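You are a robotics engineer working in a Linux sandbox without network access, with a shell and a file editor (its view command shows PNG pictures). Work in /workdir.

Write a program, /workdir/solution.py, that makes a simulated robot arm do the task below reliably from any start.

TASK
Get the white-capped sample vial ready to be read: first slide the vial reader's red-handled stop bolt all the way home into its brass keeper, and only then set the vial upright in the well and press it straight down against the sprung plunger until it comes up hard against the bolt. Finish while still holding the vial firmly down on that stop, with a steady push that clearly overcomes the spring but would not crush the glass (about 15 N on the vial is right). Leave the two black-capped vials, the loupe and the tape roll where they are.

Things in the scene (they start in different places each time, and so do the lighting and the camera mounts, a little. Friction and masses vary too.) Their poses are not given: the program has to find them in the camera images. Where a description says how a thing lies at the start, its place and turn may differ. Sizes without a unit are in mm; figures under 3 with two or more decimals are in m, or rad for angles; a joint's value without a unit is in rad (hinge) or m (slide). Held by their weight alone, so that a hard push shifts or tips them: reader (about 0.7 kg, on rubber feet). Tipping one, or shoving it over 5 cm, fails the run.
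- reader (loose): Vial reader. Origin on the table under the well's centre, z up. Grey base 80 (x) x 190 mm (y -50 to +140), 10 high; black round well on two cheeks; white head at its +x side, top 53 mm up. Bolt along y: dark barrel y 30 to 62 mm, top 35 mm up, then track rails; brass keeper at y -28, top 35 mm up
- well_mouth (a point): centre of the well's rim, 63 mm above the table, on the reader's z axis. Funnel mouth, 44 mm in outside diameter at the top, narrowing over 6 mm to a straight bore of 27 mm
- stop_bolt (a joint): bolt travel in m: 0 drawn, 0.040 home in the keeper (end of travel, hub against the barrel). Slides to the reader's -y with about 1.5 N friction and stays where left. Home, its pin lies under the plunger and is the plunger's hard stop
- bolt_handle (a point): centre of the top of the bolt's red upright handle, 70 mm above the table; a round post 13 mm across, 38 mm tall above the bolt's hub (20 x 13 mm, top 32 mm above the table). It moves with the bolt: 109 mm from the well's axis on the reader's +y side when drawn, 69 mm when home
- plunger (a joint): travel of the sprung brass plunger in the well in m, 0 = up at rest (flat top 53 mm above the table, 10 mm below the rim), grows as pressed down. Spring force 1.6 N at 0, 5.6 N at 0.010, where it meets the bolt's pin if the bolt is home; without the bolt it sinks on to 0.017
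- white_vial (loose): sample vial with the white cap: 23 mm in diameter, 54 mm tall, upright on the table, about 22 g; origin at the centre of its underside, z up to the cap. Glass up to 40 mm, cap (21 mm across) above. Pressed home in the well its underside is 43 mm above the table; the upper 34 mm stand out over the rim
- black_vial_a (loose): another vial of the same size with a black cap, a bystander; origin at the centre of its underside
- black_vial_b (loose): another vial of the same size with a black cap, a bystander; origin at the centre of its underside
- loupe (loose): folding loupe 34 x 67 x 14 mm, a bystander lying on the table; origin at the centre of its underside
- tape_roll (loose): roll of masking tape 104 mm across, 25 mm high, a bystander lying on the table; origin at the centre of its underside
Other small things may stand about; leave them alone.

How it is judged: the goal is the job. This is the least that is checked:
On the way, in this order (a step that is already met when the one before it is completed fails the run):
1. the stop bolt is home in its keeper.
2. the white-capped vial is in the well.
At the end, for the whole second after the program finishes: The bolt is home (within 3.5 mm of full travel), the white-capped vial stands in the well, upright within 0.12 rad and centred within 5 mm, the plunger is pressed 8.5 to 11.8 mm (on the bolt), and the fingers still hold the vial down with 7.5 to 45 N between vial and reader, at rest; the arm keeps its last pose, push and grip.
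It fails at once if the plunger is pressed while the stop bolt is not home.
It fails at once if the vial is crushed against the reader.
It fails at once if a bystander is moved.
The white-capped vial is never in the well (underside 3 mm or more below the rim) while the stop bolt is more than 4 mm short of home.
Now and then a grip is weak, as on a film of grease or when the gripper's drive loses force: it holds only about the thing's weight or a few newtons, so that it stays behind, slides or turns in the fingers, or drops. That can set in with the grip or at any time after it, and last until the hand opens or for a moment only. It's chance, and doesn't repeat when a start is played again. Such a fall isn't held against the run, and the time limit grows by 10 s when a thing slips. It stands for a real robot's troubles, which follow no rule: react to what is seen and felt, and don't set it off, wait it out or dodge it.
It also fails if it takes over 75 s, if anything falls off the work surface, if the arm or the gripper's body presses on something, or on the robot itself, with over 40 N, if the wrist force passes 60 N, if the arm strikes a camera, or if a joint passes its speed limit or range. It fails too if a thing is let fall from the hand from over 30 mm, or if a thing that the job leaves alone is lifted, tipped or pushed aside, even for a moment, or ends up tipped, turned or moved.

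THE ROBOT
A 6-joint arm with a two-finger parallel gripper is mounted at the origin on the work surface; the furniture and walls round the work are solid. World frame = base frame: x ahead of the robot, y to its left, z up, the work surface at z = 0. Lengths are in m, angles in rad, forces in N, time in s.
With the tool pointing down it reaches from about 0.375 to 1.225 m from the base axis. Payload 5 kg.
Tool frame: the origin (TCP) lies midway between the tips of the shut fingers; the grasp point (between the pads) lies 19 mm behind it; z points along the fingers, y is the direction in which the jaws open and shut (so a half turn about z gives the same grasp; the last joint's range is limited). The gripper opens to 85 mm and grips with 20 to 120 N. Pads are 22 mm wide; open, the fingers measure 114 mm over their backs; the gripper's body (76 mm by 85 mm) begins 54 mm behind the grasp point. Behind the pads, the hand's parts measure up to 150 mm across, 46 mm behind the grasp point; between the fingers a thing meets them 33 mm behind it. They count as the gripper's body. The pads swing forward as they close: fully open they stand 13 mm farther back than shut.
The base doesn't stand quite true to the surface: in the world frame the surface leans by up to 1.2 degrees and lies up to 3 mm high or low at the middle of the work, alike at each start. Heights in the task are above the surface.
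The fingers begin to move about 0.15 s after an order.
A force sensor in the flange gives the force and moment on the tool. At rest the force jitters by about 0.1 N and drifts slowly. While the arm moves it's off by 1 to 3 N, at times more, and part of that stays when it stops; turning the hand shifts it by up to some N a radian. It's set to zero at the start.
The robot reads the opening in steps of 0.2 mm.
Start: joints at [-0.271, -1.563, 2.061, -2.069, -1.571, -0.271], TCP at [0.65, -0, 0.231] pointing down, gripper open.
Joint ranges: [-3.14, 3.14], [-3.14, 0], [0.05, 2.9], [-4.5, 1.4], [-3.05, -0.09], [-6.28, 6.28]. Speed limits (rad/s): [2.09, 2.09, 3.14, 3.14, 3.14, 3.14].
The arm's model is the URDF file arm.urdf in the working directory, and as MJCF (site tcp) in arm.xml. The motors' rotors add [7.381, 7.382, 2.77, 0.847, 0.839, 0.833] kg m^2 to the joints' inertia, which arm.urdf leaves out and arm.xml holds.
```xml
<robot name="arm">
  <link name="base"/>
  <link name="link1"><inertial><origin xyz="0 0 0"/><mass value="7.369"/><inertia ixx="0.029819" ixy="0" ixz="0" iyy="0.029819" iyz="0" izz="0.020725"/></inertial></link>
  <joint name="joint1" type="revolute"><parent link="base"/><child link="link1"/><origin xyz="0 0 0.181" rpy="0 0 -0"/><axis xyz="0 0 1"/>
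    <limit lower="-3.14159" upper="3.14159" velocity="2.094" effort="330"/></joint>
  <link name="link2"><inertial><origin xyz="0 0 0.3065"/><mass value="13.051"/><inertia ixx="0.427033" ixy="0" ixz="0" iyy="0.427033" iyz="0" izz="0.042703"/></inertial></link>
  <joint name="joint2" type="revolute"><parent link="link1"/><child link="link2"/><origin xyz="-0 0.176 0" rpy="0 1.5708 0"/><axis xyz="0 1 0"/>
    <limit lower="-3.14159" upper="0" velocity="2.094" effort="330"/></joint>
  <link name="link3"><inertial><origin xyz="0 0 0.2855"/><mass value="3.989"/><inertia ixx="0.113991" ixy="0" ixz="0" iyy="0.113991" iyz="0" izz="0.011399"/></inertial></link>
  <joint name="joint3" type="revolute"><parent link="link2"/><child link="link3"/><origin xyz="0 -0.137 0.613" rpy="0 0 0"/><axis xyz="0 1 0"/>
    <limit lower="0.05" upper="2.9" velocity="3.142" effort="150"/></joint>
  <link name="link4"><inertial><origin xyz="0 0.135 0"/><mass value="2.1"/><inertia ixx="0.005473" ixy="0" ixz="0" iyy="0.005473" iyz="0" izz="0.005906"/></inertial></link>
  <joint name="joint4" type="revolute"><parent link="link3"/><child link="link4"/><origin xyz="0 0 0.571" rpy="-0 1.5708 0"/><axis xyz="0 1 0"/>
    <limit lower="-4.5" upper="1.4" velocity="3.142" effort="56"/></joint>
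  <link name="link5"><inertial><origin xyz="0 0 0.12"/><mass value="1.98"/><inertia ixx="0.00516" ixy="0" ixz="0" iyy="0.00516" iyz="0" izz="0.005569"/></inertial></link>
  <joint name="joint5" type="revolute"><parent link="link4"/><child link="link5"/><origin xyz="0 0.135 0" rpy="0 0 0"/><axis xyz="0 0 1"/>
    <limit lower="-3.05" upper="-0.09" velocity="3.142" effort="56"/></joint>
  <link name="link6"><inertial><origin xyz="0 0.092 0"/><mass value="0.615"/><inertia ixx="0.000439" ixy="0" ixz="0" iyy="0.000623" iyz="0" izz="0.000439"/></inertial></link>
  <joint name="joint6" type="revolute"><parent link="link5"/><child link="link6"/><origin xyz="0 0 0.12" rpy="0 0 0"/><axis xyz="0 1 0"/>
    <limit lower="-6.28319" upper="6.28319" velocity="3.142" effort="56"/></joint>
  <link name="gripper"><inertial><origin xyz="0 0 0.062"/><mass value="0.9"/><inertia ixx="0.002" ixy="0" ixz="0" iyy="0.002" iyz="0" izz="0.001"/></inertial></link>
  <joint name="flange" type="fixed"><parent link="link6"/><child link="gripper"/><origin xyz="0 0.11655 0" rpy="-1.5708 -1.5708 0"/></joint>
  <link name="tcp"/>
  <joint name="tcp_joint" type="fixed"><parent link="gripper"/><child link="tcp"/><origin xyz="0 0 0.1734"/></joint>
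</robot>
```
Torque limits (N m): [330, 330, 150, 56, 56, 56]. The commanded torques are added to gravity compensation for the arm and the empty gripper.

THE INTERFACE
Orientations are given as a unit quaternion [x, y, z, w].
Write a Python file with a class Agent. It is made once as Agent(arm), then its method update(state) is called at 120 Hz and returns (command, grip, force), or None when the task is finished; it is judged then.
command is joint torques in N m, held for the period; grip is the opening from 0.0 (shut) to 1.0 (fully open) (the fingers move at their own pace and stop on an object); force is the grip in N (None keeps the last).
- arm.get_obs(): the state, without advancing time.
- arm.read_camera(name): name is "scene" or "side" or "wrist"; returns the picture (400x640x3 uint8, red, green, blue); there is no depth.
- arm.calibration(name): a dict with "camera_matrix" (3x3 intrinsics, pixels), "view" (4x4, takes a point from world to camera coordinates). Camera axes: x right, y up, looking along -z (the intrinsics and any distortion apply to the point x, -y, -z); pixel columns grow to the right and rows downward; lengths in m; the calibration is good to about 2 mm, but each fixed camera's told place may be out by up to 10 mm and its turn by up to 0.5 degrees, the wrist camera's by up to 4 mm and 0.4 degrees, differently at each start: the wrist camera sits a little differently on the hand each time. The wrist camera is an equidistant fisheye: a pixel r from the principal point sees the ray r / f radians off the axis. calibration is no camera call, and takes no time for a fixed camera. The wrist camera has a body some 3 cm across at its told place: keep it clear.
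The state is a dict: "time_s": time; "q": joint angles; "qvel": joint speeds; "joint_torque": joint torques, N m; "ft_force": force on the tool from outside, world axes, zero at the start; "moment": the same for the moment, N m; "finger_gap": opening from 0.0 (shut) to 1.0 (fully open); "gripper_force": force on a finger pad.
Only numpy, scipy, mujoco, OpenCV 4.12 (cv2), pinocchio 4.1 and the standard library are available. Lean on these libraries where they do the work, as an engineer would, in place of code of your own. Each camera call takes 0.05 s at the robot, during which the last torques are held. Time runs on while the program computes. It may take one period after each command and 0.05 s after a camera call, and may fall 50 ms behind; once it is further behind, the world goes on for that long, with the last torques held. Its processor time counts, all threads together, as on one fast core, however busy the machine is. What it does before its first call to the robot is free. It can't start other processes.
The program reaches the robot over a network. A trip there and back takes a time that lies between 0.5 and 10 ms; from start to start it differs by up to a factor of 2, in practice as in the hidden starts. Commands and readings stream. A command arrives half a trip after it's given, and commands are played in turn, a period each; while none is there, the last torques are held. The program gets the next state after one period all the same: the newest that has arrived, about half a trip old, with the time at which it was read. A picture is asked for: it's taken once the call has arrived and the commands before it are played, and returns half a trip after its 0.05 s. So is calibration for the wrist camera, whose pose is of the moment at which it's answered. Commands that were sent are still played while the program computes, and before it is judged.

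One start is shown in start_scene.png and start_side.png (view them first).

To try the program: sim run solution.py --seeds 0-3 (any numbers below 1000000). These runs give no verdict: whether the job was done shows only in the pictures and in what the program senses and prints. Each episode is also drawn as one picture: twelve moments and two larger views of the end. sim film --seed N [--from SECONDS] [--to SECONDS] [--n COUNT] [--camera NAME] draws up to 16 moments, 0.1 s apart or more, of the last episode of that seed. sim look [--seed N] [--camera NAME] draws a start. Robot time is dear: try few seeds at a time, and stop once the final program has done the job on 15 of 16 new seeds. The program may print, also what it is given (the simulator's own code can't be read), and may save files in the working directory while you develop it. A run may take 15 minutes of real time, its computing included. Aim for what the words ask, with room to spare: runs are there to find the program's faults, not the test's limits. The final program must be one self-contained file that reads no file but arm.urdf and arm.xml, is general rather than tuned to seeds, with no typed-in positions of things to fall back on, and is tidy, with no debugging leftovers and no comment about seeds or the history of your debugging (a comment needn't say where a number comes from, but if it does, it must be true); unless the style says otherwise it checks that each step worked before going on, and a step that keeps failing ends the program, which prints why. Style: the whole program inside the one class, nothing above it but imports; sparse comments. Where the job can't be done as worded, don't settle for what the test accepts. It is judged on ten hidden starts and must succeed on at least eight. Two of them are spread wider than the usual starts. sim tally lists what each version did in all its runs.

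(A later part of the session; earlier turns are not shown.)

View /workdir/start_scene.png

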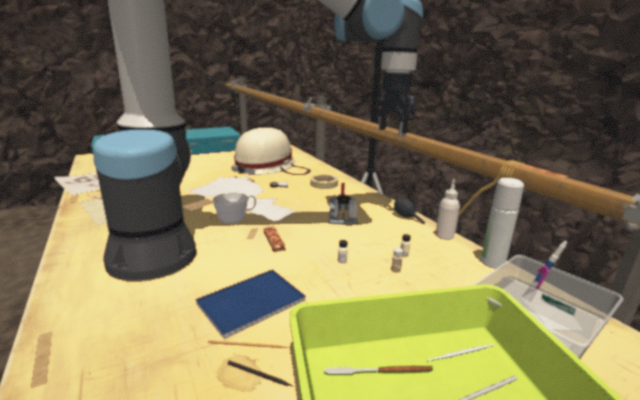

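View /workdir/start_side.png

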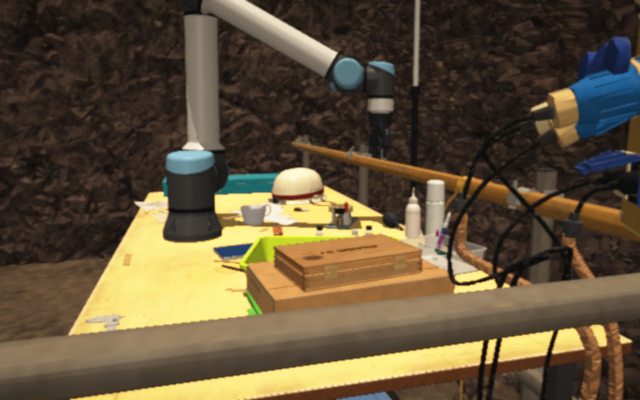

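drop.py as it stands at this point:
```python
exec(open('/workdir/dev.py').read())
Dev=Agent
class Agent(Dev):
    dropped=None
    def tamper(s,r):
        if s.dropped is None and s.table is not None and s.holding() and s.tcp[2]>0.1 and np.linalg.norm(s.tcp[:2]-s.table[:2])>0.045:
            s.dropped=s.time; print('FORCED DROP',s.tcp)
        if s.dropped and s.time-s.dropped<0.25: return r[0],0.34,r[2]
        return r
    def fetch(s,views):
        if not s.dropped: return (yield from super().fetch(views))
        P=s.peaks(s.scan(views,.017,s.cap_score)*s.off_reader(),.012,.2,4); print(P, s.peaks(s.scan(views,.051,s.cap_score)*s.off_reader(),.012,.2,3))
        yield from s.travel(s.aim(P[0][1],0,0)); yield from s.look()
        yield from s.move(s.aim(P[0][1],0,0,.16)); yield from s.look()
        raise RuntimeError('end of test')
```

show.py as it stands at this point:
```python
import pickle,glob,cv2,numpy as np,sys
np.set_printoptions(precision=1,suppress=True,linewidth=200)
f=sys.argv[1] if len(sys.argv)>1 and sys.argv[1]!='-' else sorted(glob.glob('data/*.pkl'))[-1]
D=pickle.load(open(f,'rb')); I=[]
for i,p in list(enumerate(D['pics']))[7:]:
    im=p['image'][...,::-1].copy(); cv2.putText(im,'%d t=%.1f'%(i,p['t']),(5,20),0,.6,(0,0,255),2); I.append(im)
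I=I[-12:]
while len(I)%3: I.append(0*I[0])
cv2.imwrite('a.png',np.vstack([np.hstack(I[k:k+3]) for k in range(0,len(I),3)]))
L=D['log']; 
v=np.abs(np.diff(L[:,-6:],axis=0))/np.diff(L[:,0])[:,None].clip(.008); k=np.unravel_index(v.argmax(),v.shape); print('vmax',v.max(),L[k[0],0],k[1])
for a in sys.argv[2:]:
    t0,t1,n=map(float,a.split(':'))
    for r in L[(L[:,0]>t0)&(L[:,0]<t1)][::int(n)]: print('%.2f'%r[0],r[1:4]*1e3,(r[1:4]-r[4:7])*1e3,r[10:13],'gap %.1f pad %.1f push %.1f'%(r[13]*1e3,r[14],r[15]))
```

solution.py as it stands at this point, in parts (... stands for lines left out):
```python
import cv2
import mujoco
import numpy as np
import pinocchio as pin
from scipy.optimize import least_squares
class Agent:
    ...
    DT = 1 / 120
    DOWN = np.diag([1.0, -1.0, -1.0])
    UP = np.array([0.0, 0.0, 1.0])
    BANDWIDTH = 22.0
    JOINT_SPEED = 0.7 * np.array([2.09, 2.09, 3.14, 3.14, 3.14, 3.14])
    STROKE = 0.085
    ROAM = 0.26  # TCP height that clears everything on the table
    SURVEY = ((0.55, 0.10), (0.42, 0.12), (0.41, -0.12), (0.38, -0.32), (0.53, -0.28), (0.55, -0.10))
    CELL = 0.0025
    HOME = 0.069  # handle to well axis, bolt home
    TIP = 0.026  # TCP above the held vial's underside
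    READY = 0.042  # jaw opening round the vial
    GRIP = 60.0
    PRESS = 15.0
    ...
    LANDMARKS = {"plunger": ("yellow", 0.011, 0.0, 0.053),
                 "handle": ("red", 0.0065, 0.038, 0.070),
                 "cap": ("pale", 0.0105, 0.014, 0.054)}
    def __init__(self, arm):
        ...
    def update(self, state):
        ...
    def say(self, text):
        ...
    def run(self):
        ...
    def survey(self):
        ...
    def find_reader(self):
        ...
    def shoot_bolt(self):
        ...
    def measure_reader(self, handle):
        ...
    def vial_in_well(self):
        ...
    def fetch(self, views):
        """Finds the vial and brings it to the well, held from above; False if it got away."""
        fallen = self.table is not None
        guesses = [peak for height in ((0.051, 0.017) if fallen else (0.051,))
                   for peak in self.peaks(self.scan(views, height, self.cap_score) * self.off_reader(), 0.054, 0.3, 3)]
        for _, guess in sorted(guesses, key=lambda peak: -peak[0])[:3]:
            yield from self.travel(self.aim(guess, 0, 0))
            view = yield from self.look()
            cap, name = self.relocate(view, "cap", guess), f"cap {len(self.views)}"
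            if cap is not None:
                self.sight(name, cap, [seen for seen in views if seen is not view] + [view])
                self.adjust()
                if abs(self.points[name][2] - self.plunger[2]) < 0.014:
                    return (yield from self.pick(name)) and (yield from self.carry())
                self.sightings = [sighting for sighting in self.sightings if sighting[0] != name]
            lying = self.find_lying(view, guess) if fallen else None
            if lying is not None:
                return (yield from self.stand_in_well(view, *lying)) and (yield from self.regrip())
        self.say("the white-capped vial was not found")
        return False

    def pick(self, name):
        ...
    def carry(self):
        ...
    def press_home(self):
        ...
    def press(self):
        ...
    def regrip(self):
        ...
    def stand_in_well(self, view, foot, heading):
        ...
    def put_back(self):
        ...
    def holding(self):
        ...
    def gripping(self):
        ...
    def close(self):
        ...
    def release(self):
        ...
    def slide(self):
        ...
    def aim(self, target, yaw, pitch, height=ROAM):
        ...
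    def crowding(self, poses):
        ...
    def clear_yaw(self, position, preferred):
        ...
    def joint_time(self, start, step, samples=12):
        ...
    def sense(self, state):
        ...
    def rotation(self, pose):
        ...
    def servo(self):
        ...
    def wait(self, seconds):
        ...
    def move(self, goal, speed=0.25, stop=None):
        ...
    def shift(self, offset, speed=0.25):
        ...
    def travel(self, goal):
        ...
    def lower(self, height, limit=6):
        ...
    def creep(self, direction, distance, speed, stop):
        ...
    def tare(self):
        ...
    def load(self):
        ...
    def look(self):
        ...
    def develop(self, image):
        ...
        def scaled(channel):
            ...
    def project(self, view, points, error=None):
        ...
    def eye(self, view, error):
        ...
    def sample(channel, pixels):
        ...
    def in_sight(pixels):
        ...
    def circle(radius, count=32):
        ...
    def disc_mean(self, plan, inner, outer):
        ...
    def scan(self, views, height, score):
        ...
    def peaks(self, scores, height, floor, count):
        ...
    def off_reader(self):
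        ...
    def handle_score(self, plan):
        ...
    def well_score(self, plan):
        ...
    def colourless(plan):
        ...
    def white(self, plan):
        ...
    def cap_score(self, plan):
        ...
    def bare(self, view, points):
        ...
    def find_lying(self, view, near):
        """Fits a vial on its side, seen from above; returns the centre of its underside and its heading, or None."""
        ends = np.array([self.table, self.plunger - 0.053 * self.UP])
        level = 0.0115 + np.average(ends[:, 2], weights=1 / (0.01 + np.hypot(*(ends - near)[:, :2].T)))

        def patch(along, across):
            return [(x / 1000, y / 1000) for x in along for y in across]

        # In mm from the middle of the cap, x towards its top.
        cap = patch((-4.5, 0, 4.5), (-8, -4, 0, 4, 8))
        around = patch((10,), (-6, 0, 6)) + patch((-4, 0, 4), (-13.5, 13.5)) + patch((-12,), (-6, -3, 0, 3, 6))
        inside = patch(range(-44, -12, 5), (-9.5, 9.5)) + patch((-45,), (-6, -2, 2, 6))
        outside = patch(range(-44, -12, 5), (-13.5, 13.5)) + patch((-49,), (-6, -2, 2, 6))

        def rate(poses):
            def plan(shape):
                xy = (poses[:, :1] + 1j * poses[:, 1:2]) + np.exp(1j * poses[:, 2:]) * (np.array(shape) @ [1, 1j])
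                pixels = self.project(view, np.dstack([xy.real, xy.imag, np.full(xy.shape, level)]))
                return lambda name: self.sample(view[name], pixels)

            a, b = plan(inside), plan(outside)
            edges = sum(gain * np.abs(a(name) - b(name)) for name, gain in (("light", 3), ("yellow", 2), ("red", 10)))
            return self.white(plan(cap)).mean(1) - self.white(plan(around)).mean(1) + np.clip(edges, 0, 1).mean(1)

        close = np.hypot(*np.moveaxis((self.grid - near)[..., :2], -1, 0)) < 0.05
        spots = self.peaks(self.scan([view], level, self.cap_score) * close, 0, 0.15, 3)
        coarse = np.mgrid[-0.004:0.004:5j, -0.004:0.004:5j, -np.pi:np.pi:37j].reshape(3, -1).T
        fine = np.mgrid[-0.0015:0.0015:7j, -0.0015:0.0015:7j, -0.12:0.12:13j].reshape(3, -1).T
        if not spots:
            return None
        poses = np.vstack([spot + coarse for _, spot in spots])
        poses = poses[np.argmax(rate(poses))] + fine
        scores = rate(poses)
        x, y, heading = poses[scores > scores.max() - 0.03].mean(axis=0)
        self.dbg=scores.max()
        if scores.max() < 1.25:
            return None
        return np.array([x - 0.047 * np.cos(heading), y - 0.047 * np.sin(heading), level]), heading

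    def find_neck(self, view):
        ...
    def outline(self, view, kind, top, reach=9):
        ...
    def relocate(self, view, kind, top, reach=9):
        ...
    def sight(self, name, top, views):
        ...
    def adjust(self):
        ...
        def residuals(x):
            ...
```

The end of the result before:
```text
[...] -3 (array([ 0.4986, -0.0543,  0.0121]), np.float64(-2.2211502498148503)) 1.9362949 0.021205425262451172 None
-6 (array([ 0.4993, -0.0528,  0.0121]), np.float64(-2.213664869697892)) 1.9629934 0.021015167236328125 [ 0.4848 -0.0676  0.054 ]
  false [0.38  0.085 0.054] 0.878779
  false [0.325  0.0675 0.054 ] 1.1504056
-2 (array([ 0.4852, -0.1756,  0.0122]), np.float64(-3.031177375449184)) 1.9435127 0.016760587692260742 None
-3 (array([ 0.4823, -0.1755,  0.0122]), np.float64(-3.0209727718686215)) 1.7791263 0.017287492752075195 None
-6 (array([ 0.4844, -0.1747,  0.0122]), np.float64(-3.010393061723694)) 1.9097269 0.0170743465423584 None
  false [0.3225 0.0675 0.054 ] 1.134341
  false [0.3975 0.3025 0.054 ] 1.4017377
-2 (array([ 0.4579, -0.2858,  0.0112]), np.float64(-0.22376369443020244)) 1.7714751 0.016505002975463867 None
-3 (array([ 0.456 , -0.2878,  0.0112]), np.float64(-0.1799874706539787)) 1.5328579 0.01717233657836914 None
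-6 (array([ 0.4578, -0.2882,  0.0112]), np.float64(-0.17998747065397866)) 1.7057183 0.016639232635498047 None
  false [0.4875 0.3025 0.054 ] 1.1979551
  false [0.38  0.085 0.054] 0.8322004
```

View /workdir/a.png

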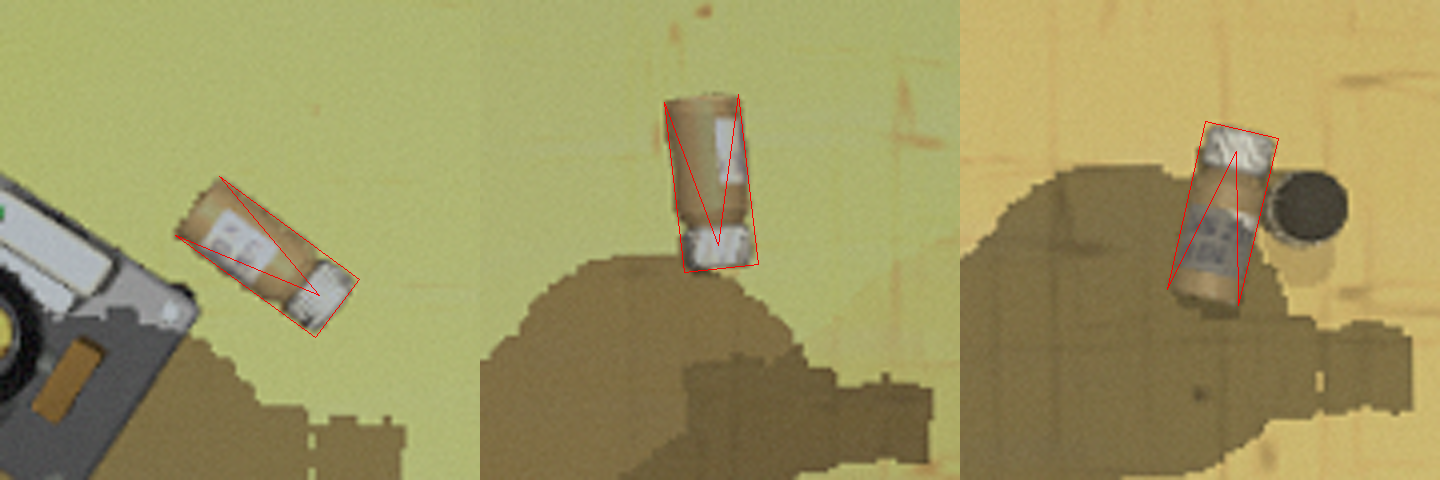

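```bash
cd /workdir; python - <<'E'
s=open('solution.py').read()
blk='''            lying = self.find_lying(view, guess) if fallen else None
            if lying is not None:
                return (yield from self.stand_in_well(view, *lying)) and (yield from self.regrip())
'''
s=s.replace(blk,'').replace('''            cap, name = self.relocate(view, "cap", guess)''',blk+'''            cap, name = self.relocate(view, "cap", guess)''')
s=s.replace("        self.dbg=scores.max()\n","").replace("scores.max() < 1.25","scores.max() < 1.5")
open('solution.py','w').write(s)
d=open('drop.py').read(); open('drop.py','w').write(d[:d.index('    def fetch')])
E
sim run drop.py --seeds 7,5,8 2>&1 | grep -v '  ba \['| cut -c1-300
```

```text
seed 7: ran (48.56 s, 0.23 s of it while the program computed)
  peaks (forces smoothed over 0.04 s; joint_speed as a share of its limit): {'wrist_N': 5.64, 'joint_speed': 0.7}
  printed:
     11.9 s  reader found, plunger at [0.4115 0.1191 0.0556], handle at [0.4408 0.221  0.0739]
     17.1 s  bolt 0.4 mm from home, stop felt: True, reader moved 0.2 mm
     23.3 s  vial stands at [ 0.5361 -0.3516 -0.0021], gripping at yaw 1.83
       neck -0.0190 gap 0.0207 pad 59
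       neck -0.0190 gap 0.0207 pad 59
       crowd 49 216   crowd 0 49   crowd 0 74   crowd 0 14   crowd 0 0FORCED DROP [ 0.5246 -0.3079  0.1156]
     28.4 s  the vial fell on the way
     39.4 s  the vial lies at [ 0.4861 -0.1731  0.0113], heading -3.01
       crowd 0 0   neck -0.0165 gap 0.0204 pad 60
       crowd 64 314 47.3 s  giving up: the arm cannot reach [ 0.42  0.07  0.24  0.   -0.71  1.04]
    /workdir/data/r1799215062_68654.pkl
seed 5: ran (69.66 s, 0.38 s of it while the program computed)
  peaks (forces smoothed over 0.04 s; joint_speed as a share of its limit): {'wrist_N': 6.61, 'joint_speed': 0.69}
  printed:
     11.4 s  reader found, plunger at [ 0.488  -0.0124  0.0535], handle at [0.4872 0.096  0.0729]
     16.8 s  bolt -0.2 mm from home, stop felt: True, reader moved 0.1 mm
       crowd 0 15 21.3 s  vial stands at [ 0.4702 -0.2197  0.001 ], gripping at yaw -0.26
       neck -0.0165 gap 0.0207 pad 59
       neck -0.0165 gap 0.0207 pad 59
       crowd 0 1   crowd 0 30   crowd 0 0   crowd 0 0   crowd 0 0FORCED DROP [ 0.4741 -0.1744  0.1135]
     26.1 s  the vial fell on the way
     37.3 s  the white-capped vial was not found
     48.7 s  the white-capped vial was not found
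     60.0 s  the white-capped vial was not found
     68.3 s  giving up: the vial keeps getting away
    /workdir/data/r1799215101_68649.pkl
seed 8: ran (54.21 s, 0.23 s of it while the program computed)
  peaks (forces smoothed over 0.04 s; joint_speed as a share of its limit): {'wrist_N': 16.47, 'joint_speed': 0.61}
  printed:
     11.3 s  reader found, plunger at [0.5102 0.1083 0.0542], handle at [0.4509 0.1891 0.0735]
     16.5 s  bolt -0.2 mm from home, stop felt: True, reader moved 0.1 mm
       crowd 0 84 21.1 s  vial stands at [ 0.5333 -0.3261 -0.0015], gripping at yaw 0.00
       neck -0.0175 gap 0.0207 pad 59
       neck -0.0175 gap 0.0207 pad 59
       crowd 0 0   crowd 0 78   crowd 0 84   crowd 0 30   crowd 0 0FORCED DROP [ 0.5308 -0.2794  0.1142]
     26.1 s  the vial fell on the way
     35.6 s  the vial lies at [ 0.5221 -0.0863  0.0116], heading 1.60
       crowd 0 32   neck -0.0065 gap 0.0202 pad 60
       crowd 3 10   crowd 0 1   neck -0.0215 gap 0.0209 pad 59
     52.9 s  done: holding 15.2 N, plunger down about 10.7 mm
    /workdir/data/r1799215073_68647.pkl
seed 5 drawn, picture: /workdir/pics/film_17_5.png
seed 7 drawn, picture: /workdir/pics/film_17_7.png
seed 8 drawn, picture: /workdir/pics/film_17_8.png
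3 run
```

```bash
cd /workdir; sim film --seed 8 --from 35 --to 54 --n 16 --camera scene; sim film --seed 5 --from 25.6 --to 30 --n 8 --camera scene;python show.py data/r1799215073_68647.pkl 42:53:15 | cut -c1-120; cp a.png b.png; python show.py data/r1799215101_68649.pkl
```

View /workdir/a.png

View /workdir/pics/film_17_8.png

```text
picture: /workdir/pics/part_0_8.png
picture: /workdir/pics/part_1_5.png
vmax 1.9258979188815195 8.825 5
42.01 [511.2  89.9 240. ] [ 0.1 -0.   0. ] [ 6.8  2.2 -4.4] gap 20.2 pad 60.1 push 0.0
42.13 [510.2 103.7 240. ] [0.  0.1 0. ] [ 5.9  1.9 -3.8] gap 20.2 pad 60.1 push 0.0
42.26 [509.8 109.5 240.1] [0.  0.1 0.1] [ 5.3  1.2 -3.7] gap 20.2 pad 60.1 push 0.0
42.38 [509.8 110.2 240.1] [0.  0.1 0.1] [ 5.2  1.1 -3. ] gap 20.2 pad 60.1 push 0.0
42.51 [509.8 110.1 235.8] [0.  0.  0.1] [ 5.6  0.7 -1.3] gap 20.2 pad 60.1 push 0.0
42.63 [509.7 110.1 213.9] [-0.  0.  0.] [ 5.9  2.2 -0.6] gap 20.2 pad 60.1 push 0.0
42.76 [509.8 110.  176. ] [ 0. -0.  0.] [ 5.9  2.2 -2. ] gap 20.2 pad 60.1 push 0.0
42.88 [509.8 110.1 135.1] [ 0. -0.  0.] [ 5.4  2.2 -3.9] gap 20.2 pad 60.1 push 0.0
43.01 [509.8 110.1 106.2] [ 0. -0.  0.] [ 5.3  3.  -4.3] gap 20.2 pad 60.1 push 0.0
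43.13 [509.7 110.1  96.4] [-0.  0.  0.] [ 5.5  1.1 -3.4] gap 20.2 pad 60.1 push 0.0
43.26 [509.7 110.2  96. ] [-0.   0.1 -0.1] [ 5.7  1.5 -1.9] gap 20.2 pad 60.1 push 0.0
43.38 [509.8 110.1  96. ] [ 0.  -0.  -0.1] [ 5.6  1.2 -2.3] gap 20.2 pad 60.1 push 0.0
43.51 [509.7 110.1  96. ] [-0.   0.   0.1] [ 5.4  1.5 -2.3] gap 20.2 pad 60.1 push 0.0
43.63 [509.7 110.1  94.5] [-0.   0.   0.1] [ 5.3  1.8 -2.1] gap 20.2 pad 60.1 push 0.0
43.76 [509.7 110.1  92.9] [-0.  0. -0.] [ 5.8  2.3 -2.6] gap 20.2 pad 60.1 push 0.0
43.88 [509.7 110.1  91.5] [-0. -0. -0.] [ 5.5  1.6 -1.9] gap 20.2 pad 60.1 push 0.0
44.01 [509.7 110.1  89.9] [-0.  0. -0.] [ 5.1  2.2 -2.1] gap 20.2 pad 60.1 push 0.0
44.13 [509.7 110.1  88.5] [-0.  0.  0.] [ 5.7  2.3 -2.2] gap 20.2 pad 60.1 push 0.0
44.26 [509.8 110.1  87. ] [ 0. -0. -0.] [ 5.2  2.5 -2.4] gap 20.2 pad 60.1 push 0.0
44.38 [509.7 110.1  85.4] [-0. -0. -0.] [ 5.7  3.  -3. ] gap 20.2 pad 60.1 push 0.0
44.51 [509.7 110.1  83.9] [-0.  0. -0.] [ 5.3  2.3 -2.9] gap 20.2 pad 60.1 push 0.0
44.63 [509.7 110.1  82.4] [-0.  0. -0.] [ 5.8  2.3 -2.7] gap 20.2 pad 60.1 push 0.0
44.76 [509.8 110.1  81. ] [0. 0. 0.] [ 5.6  2.1 -0.2] gap 20.2 pad 60.2 push 0.0
44.88 [509.8 110.1  79.6] [0.  0.  0.1] [ 5.   2.1 -0.5] gap 20.2 pad 60.2 push 0.0
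45.01 [509.8 110.1  78.9] [ 0.  0. -0.] [4.6 1.  0.3] gap 20.2 pad 60.3 push 0.0
45.13 [509.8 110.1  79.1] [0.  0.  0.2] [ 5.   1.5 -2.1] gap 26.1 pad 0.0 push 0.0
45.26 [509.7 110.1  78.9] [-0.  -0.  -0.1] [ 4.8  1.3 -1.6] gap 41.7 pad 0.0 push 0.0
45.38 [509.7 110.1  78.9] [-0.  -0.  -0.1] [ 4.8  1.2 -1.9] gap 42.0 pad 0.0 push 0.0
45.51 [509.7 110.1  78.9] [-0.1  0.  -0. ] [ 4.8  1.2 -2.2] gap 42.0 pad 0.0 push 0.0
45.63 [510.2 108.2  86.2] [ 0.  -0.  -0.1] [ 4.9  3.2 -4.5] gap 42.0 pad 0.0 push 0.0
45.76 [511.6 102.  110.3] [ 0.1 -0.1  0.1] [ 5.3  1.2 -3.1] gap 42.0 pad 0.0 push 0.0
45.88 [513.   95.3 136.4] [ 0.1 -0.1 -0. ] [ 6.4  1.5 -1. ] gap 42.0 pad 0.0 push 0.0
46.01 [513.4  92.6 147.3] [-0.1  0.1 -0.1] [ 6.   1.8 -1.4] gap 42.0 pad 0.0 push 0.0
46.13 [513.4  92.6 148.2] [-0.1  0.1 -0.1] [ 6.   2.2 -4.6] gap 42.0 pad 0.0 push 0.0
46.26 [513.5  92.5 161.3] [ 0.  -0.   0.1] [ 5.9  1.7 -4.7] gap 42.0 pad 0.0 push 0.0
46.38 [513.6  92.4 191. ] [ 0.1 -0.1  0.1] [ 6.1  1.3 -2.2] gap 42.0 pad 0.0 push 0.0
46.51 [513.6  92.4 222.3] [ 0.1 -0.1  0. ] [ 6.1  2.3 -1. ] gap 42.0 pad 0.0 push 0.0
46.63 [513.5  92.5 238.5] [-0. -0. -0.] [ 5.9  2.5 -0.9] gap 42.0 pad 0.0 push 0.0
46.76 [513.4  92.5 239.9] [-0.1  0.  -0.1] [ 6.5  2.1 -2.9] gap 42.0 pad 0.0 push 0.0
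46.88 [513.3  93.1 240.1] [-0.   0.   0.1] [ 5.8  1.9 -4.4] gap 42.0 pad 0.0 push 0.0
47.01 [512.9  95.3 240.3] [0.1 0.  0.3] [ 5.9 -0.4 -2.6] gap 42.0 pad 0.0 push 0.0
47.13 [512.1  99.1 240.3] [0.1 0.1 0.3] [6.3 0.1 1.2] gap 42.0 pad 0.0 push 0.0
47.26 [511.  103.3 240. ] [-0.1  0.2  0. ] [5.5 0.5 0.1] gap 42.0 pad 0.0 push 0.0
47.38 [510.1 106.5 239.7] [-0.2  0.1 -0.3] [5.5 4.6 0.3] gap 42.0 pad 0.0 push 0.0
47.51 [509.9 108.  239.8] [-0.1 -0.  -0.2] [5.  3.6 0.6] gap 42.0 pad 0.0 push 0.0
47.63 [509.9 108.2 240. ] [ 0.1 -0.1 -0. ] [ 5.8  1.8 -0.3] gap 42.0 pad 0.0 push 0.0
47.76 [509.9 108.3 235.4] [ 0.1 -0.1  0.1] [5.8 2.2 1.8] gap 42.0 pad 0.0 push 0.0
47.88 [509.8 108.3 212.8] [-0. -0. -0.] [5.6 2.4 1.9] gap 42.0 pad 0.0 push 0.0
48.01 [509.8 108.3 176.7] [-0.1 -0.  -0.1] [ 6.1  1.5 -0.5] gap 42.0 pad 0.0 push 0.0
48.13 [509.9 108.3 143.5] [-0. -0. -0.] [ 5.3  2.1 -1.1] gap 42.0 pad 0.0 push 0.0
48.26 [509.9 108.3 127. ] [0.  0.  0.1] [ 5.3  1.4 -1.3] gap 42.0 pad 0.0 push 0.0
48.38 [510.  108.3 125.3] [ 0.1 -0.   0.1] [5.  1.8 0.1] gap 42.0 pad 0.0 push 0.0
48.51 [509.8 108.3 125.1] [-0.   0.  -0.1] [5.  1.9 0.2] gap 42.0 pad 0.0 push 0.0
48.63 [509.8 108.3 123. ] [-0.  -0.  -0.1] [5.2 1.1 0.5] gap 42.0 pad 0.0 push 0.0
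48.76 [509.9 108.3 116.4] [0. 0. 0.] [5.7 2.6 0.8] gap 42.0 pad 0.0 push 0.0
48.88 [509.8 108.3 105.8] [-0.  0. -0.] [4.4 1.6 0.1] gap 42.0 pad 0.0 push 0.0
49.01 [509.8 108.3  94.4] [-0. -0. -0.] [ 5.7  1.  -0.1] gap 42.0 pad 0.0 push 0.0
49.13 [509.9 108.3  85.3] [-0.  0. -0.] [ 5.2  1.5 -0.5] gap 42.0 pad 0.0 push 0.0
49.26 [509.8 108.4  80.9] [-0.  0. -0.] [5.1 2.3 0.5] gap 42.0 pad 0.0 push 0.0
49.38 [509.9 108.3  80.2] [ 0. -0.  0.] [5.2 2.3 0.6] gap 42.0 pad 0.0 push 0.0
49.51 [509.9 108.3  80.2] [-0.  0. -0.] [5.  2.5 0.3] gap 42.0 pad 0.0 push 0.0
49.63 [509.9 108.3  80.2] [ 0. -0. -0.] [5.4 2.5 0.4] gap 42.0 pad 0.0 push 0.0
49.76 [509.8 108.3  80.2] [-0.  0. -0.] [ 5.3  2.7 -0. ] gap 27.6 pad 0.0 push 0.0
49.88 [510.  108.3  80.3] [ 0.1 -0.   0.1] [5.  2.6 1.4] gap 20.9 pad 59.3 push 0.0
50.01 [510.  108.3  80.3] [ 0.1 -0.   0.1] [5.2 2.5 1.2] gap 20.9 pad 59.3 push 0.0
50.13 [510.  108.3  80.3] [ 0.1 -0.   0.1] [5.5 2.4 1.5] gap 20.9 pad 59.3 push 0.0
50.26 [509.9 108.3  80.3] [ 0.1 -0.   0.1] [5.2 2.5 1.3] gap 20.9 pad 59.3 push 0.0
50.43 [509.9 108.3  82.3] [-0.  0.  0.] [5.5 2.3 0.9] gap 20.9 pad 59.3 push 0.0
50.56 [509.6 108.4  83. ] [-0.3  0.  -0.3] [5.8 2.  0.2] gap 20.9 pad 59.3 push 0.0
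50.68 [509.8 108.3  83.1] [-0.1  0.  -0.1] [ 5.9  1.9 -0. ] gap 20.9 pad 59.3 push 0.0
50.81 [509.9 108.3  83.2] [-0. -0. -0.] [5.8 1.9 0.1] gap 20.9 pad 59.3 push 0.0
50.93 [509.8 108.3  81.9] [-0.  -0.   0.1] [ 5.2  1.8 -0.3] gap 20.9 pad 59.3 push 0.0
51.06 [509.9 108.3  80.3] [ 0. -0. -0.] [5.1 1.5 0.5] gap 20.9 pad 59.3 push 0.0
51.18 [510.  108.3  79. ] [ 0.2 -0.   0.1] [5.1 1.8 1.4] gap 20.9 pad 59.4 push 0.0
51.31 [510.1 108.3  77.5] [ 0.2 -0.   0.2] [5.1 1.9 2.2] gap 20.9 pad 59.5 push 0.0
51.43 [510.2 108.3  76.1] [ 0.3 -0.   0.3] [5.1 2.4 3.3] gap 20.9 pad 59.6 push 0.0
51.56 [510.2 108.3  74.7] [ 0.4 -0.1  0.4] [4.7 2.4 3.4] gap 20.9 pad 59.6 push 0.0
51.68 [510.3 108.3  73.2] [ 0.4 -0.1  0.4] [4.8 2.6 3.6] gap 20.9 pad 59.7 push 0.0
51.81 [510.3 108.3  71.7] [ 0.5 -0.1  0.4] [4.5 1.8 4.7] gap 20.9 pad 59.8 push 0.0
51.93 [510.4 108.3  70.3] [ 0.5 -0.1  0.5] [5.  1.9 6.4] gap 20.9 pad 60.0 push 0.0
52.06 [510.8 108.2  70.1] [ 0.9 -0.1  0.7] [5.2 2.3 9.3] gap 20.9 pad 60.3 push 4.0
52.18 [510.6 108.2  69.9] [ 0.8 -0.1  0.5] [ 7.8  1.8 10.5] gap 20.9 pad 60.4 push 9.4
52.31 [510.5 108.2  69.8] [ 0.6 -0.1  0.3] [ 8.   1.7 12.6] gap 20.9 pad 60.6 push 13.2
52.43 [510.5 108.2  69.6] [ 0.4 -0.1  0.2] [ 8.   1.8 13.8] gap 20.9 pad 60.8 push 15.2
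52.56 [510.5 108.2  69.6] [ 0.3 -0.1  0.1] [ 7.7  2.2 15.1] gap 20.9 pad 60.8 push 16.2
52.68 [510.5 108.2  69.5] [ 0.3 -0.1  0.1] [ 7.6  2.1 15. ] gap 20.9 pad 60.8 push 16.2
52.81 [510.6 108.2  69.5] [ 0.3 -0.1  0.1] [ 7.4  2.  15.3] gap 20.9 pad 60.9 push 16.0
vmax 2.1860406177862495 18.5667 5
```

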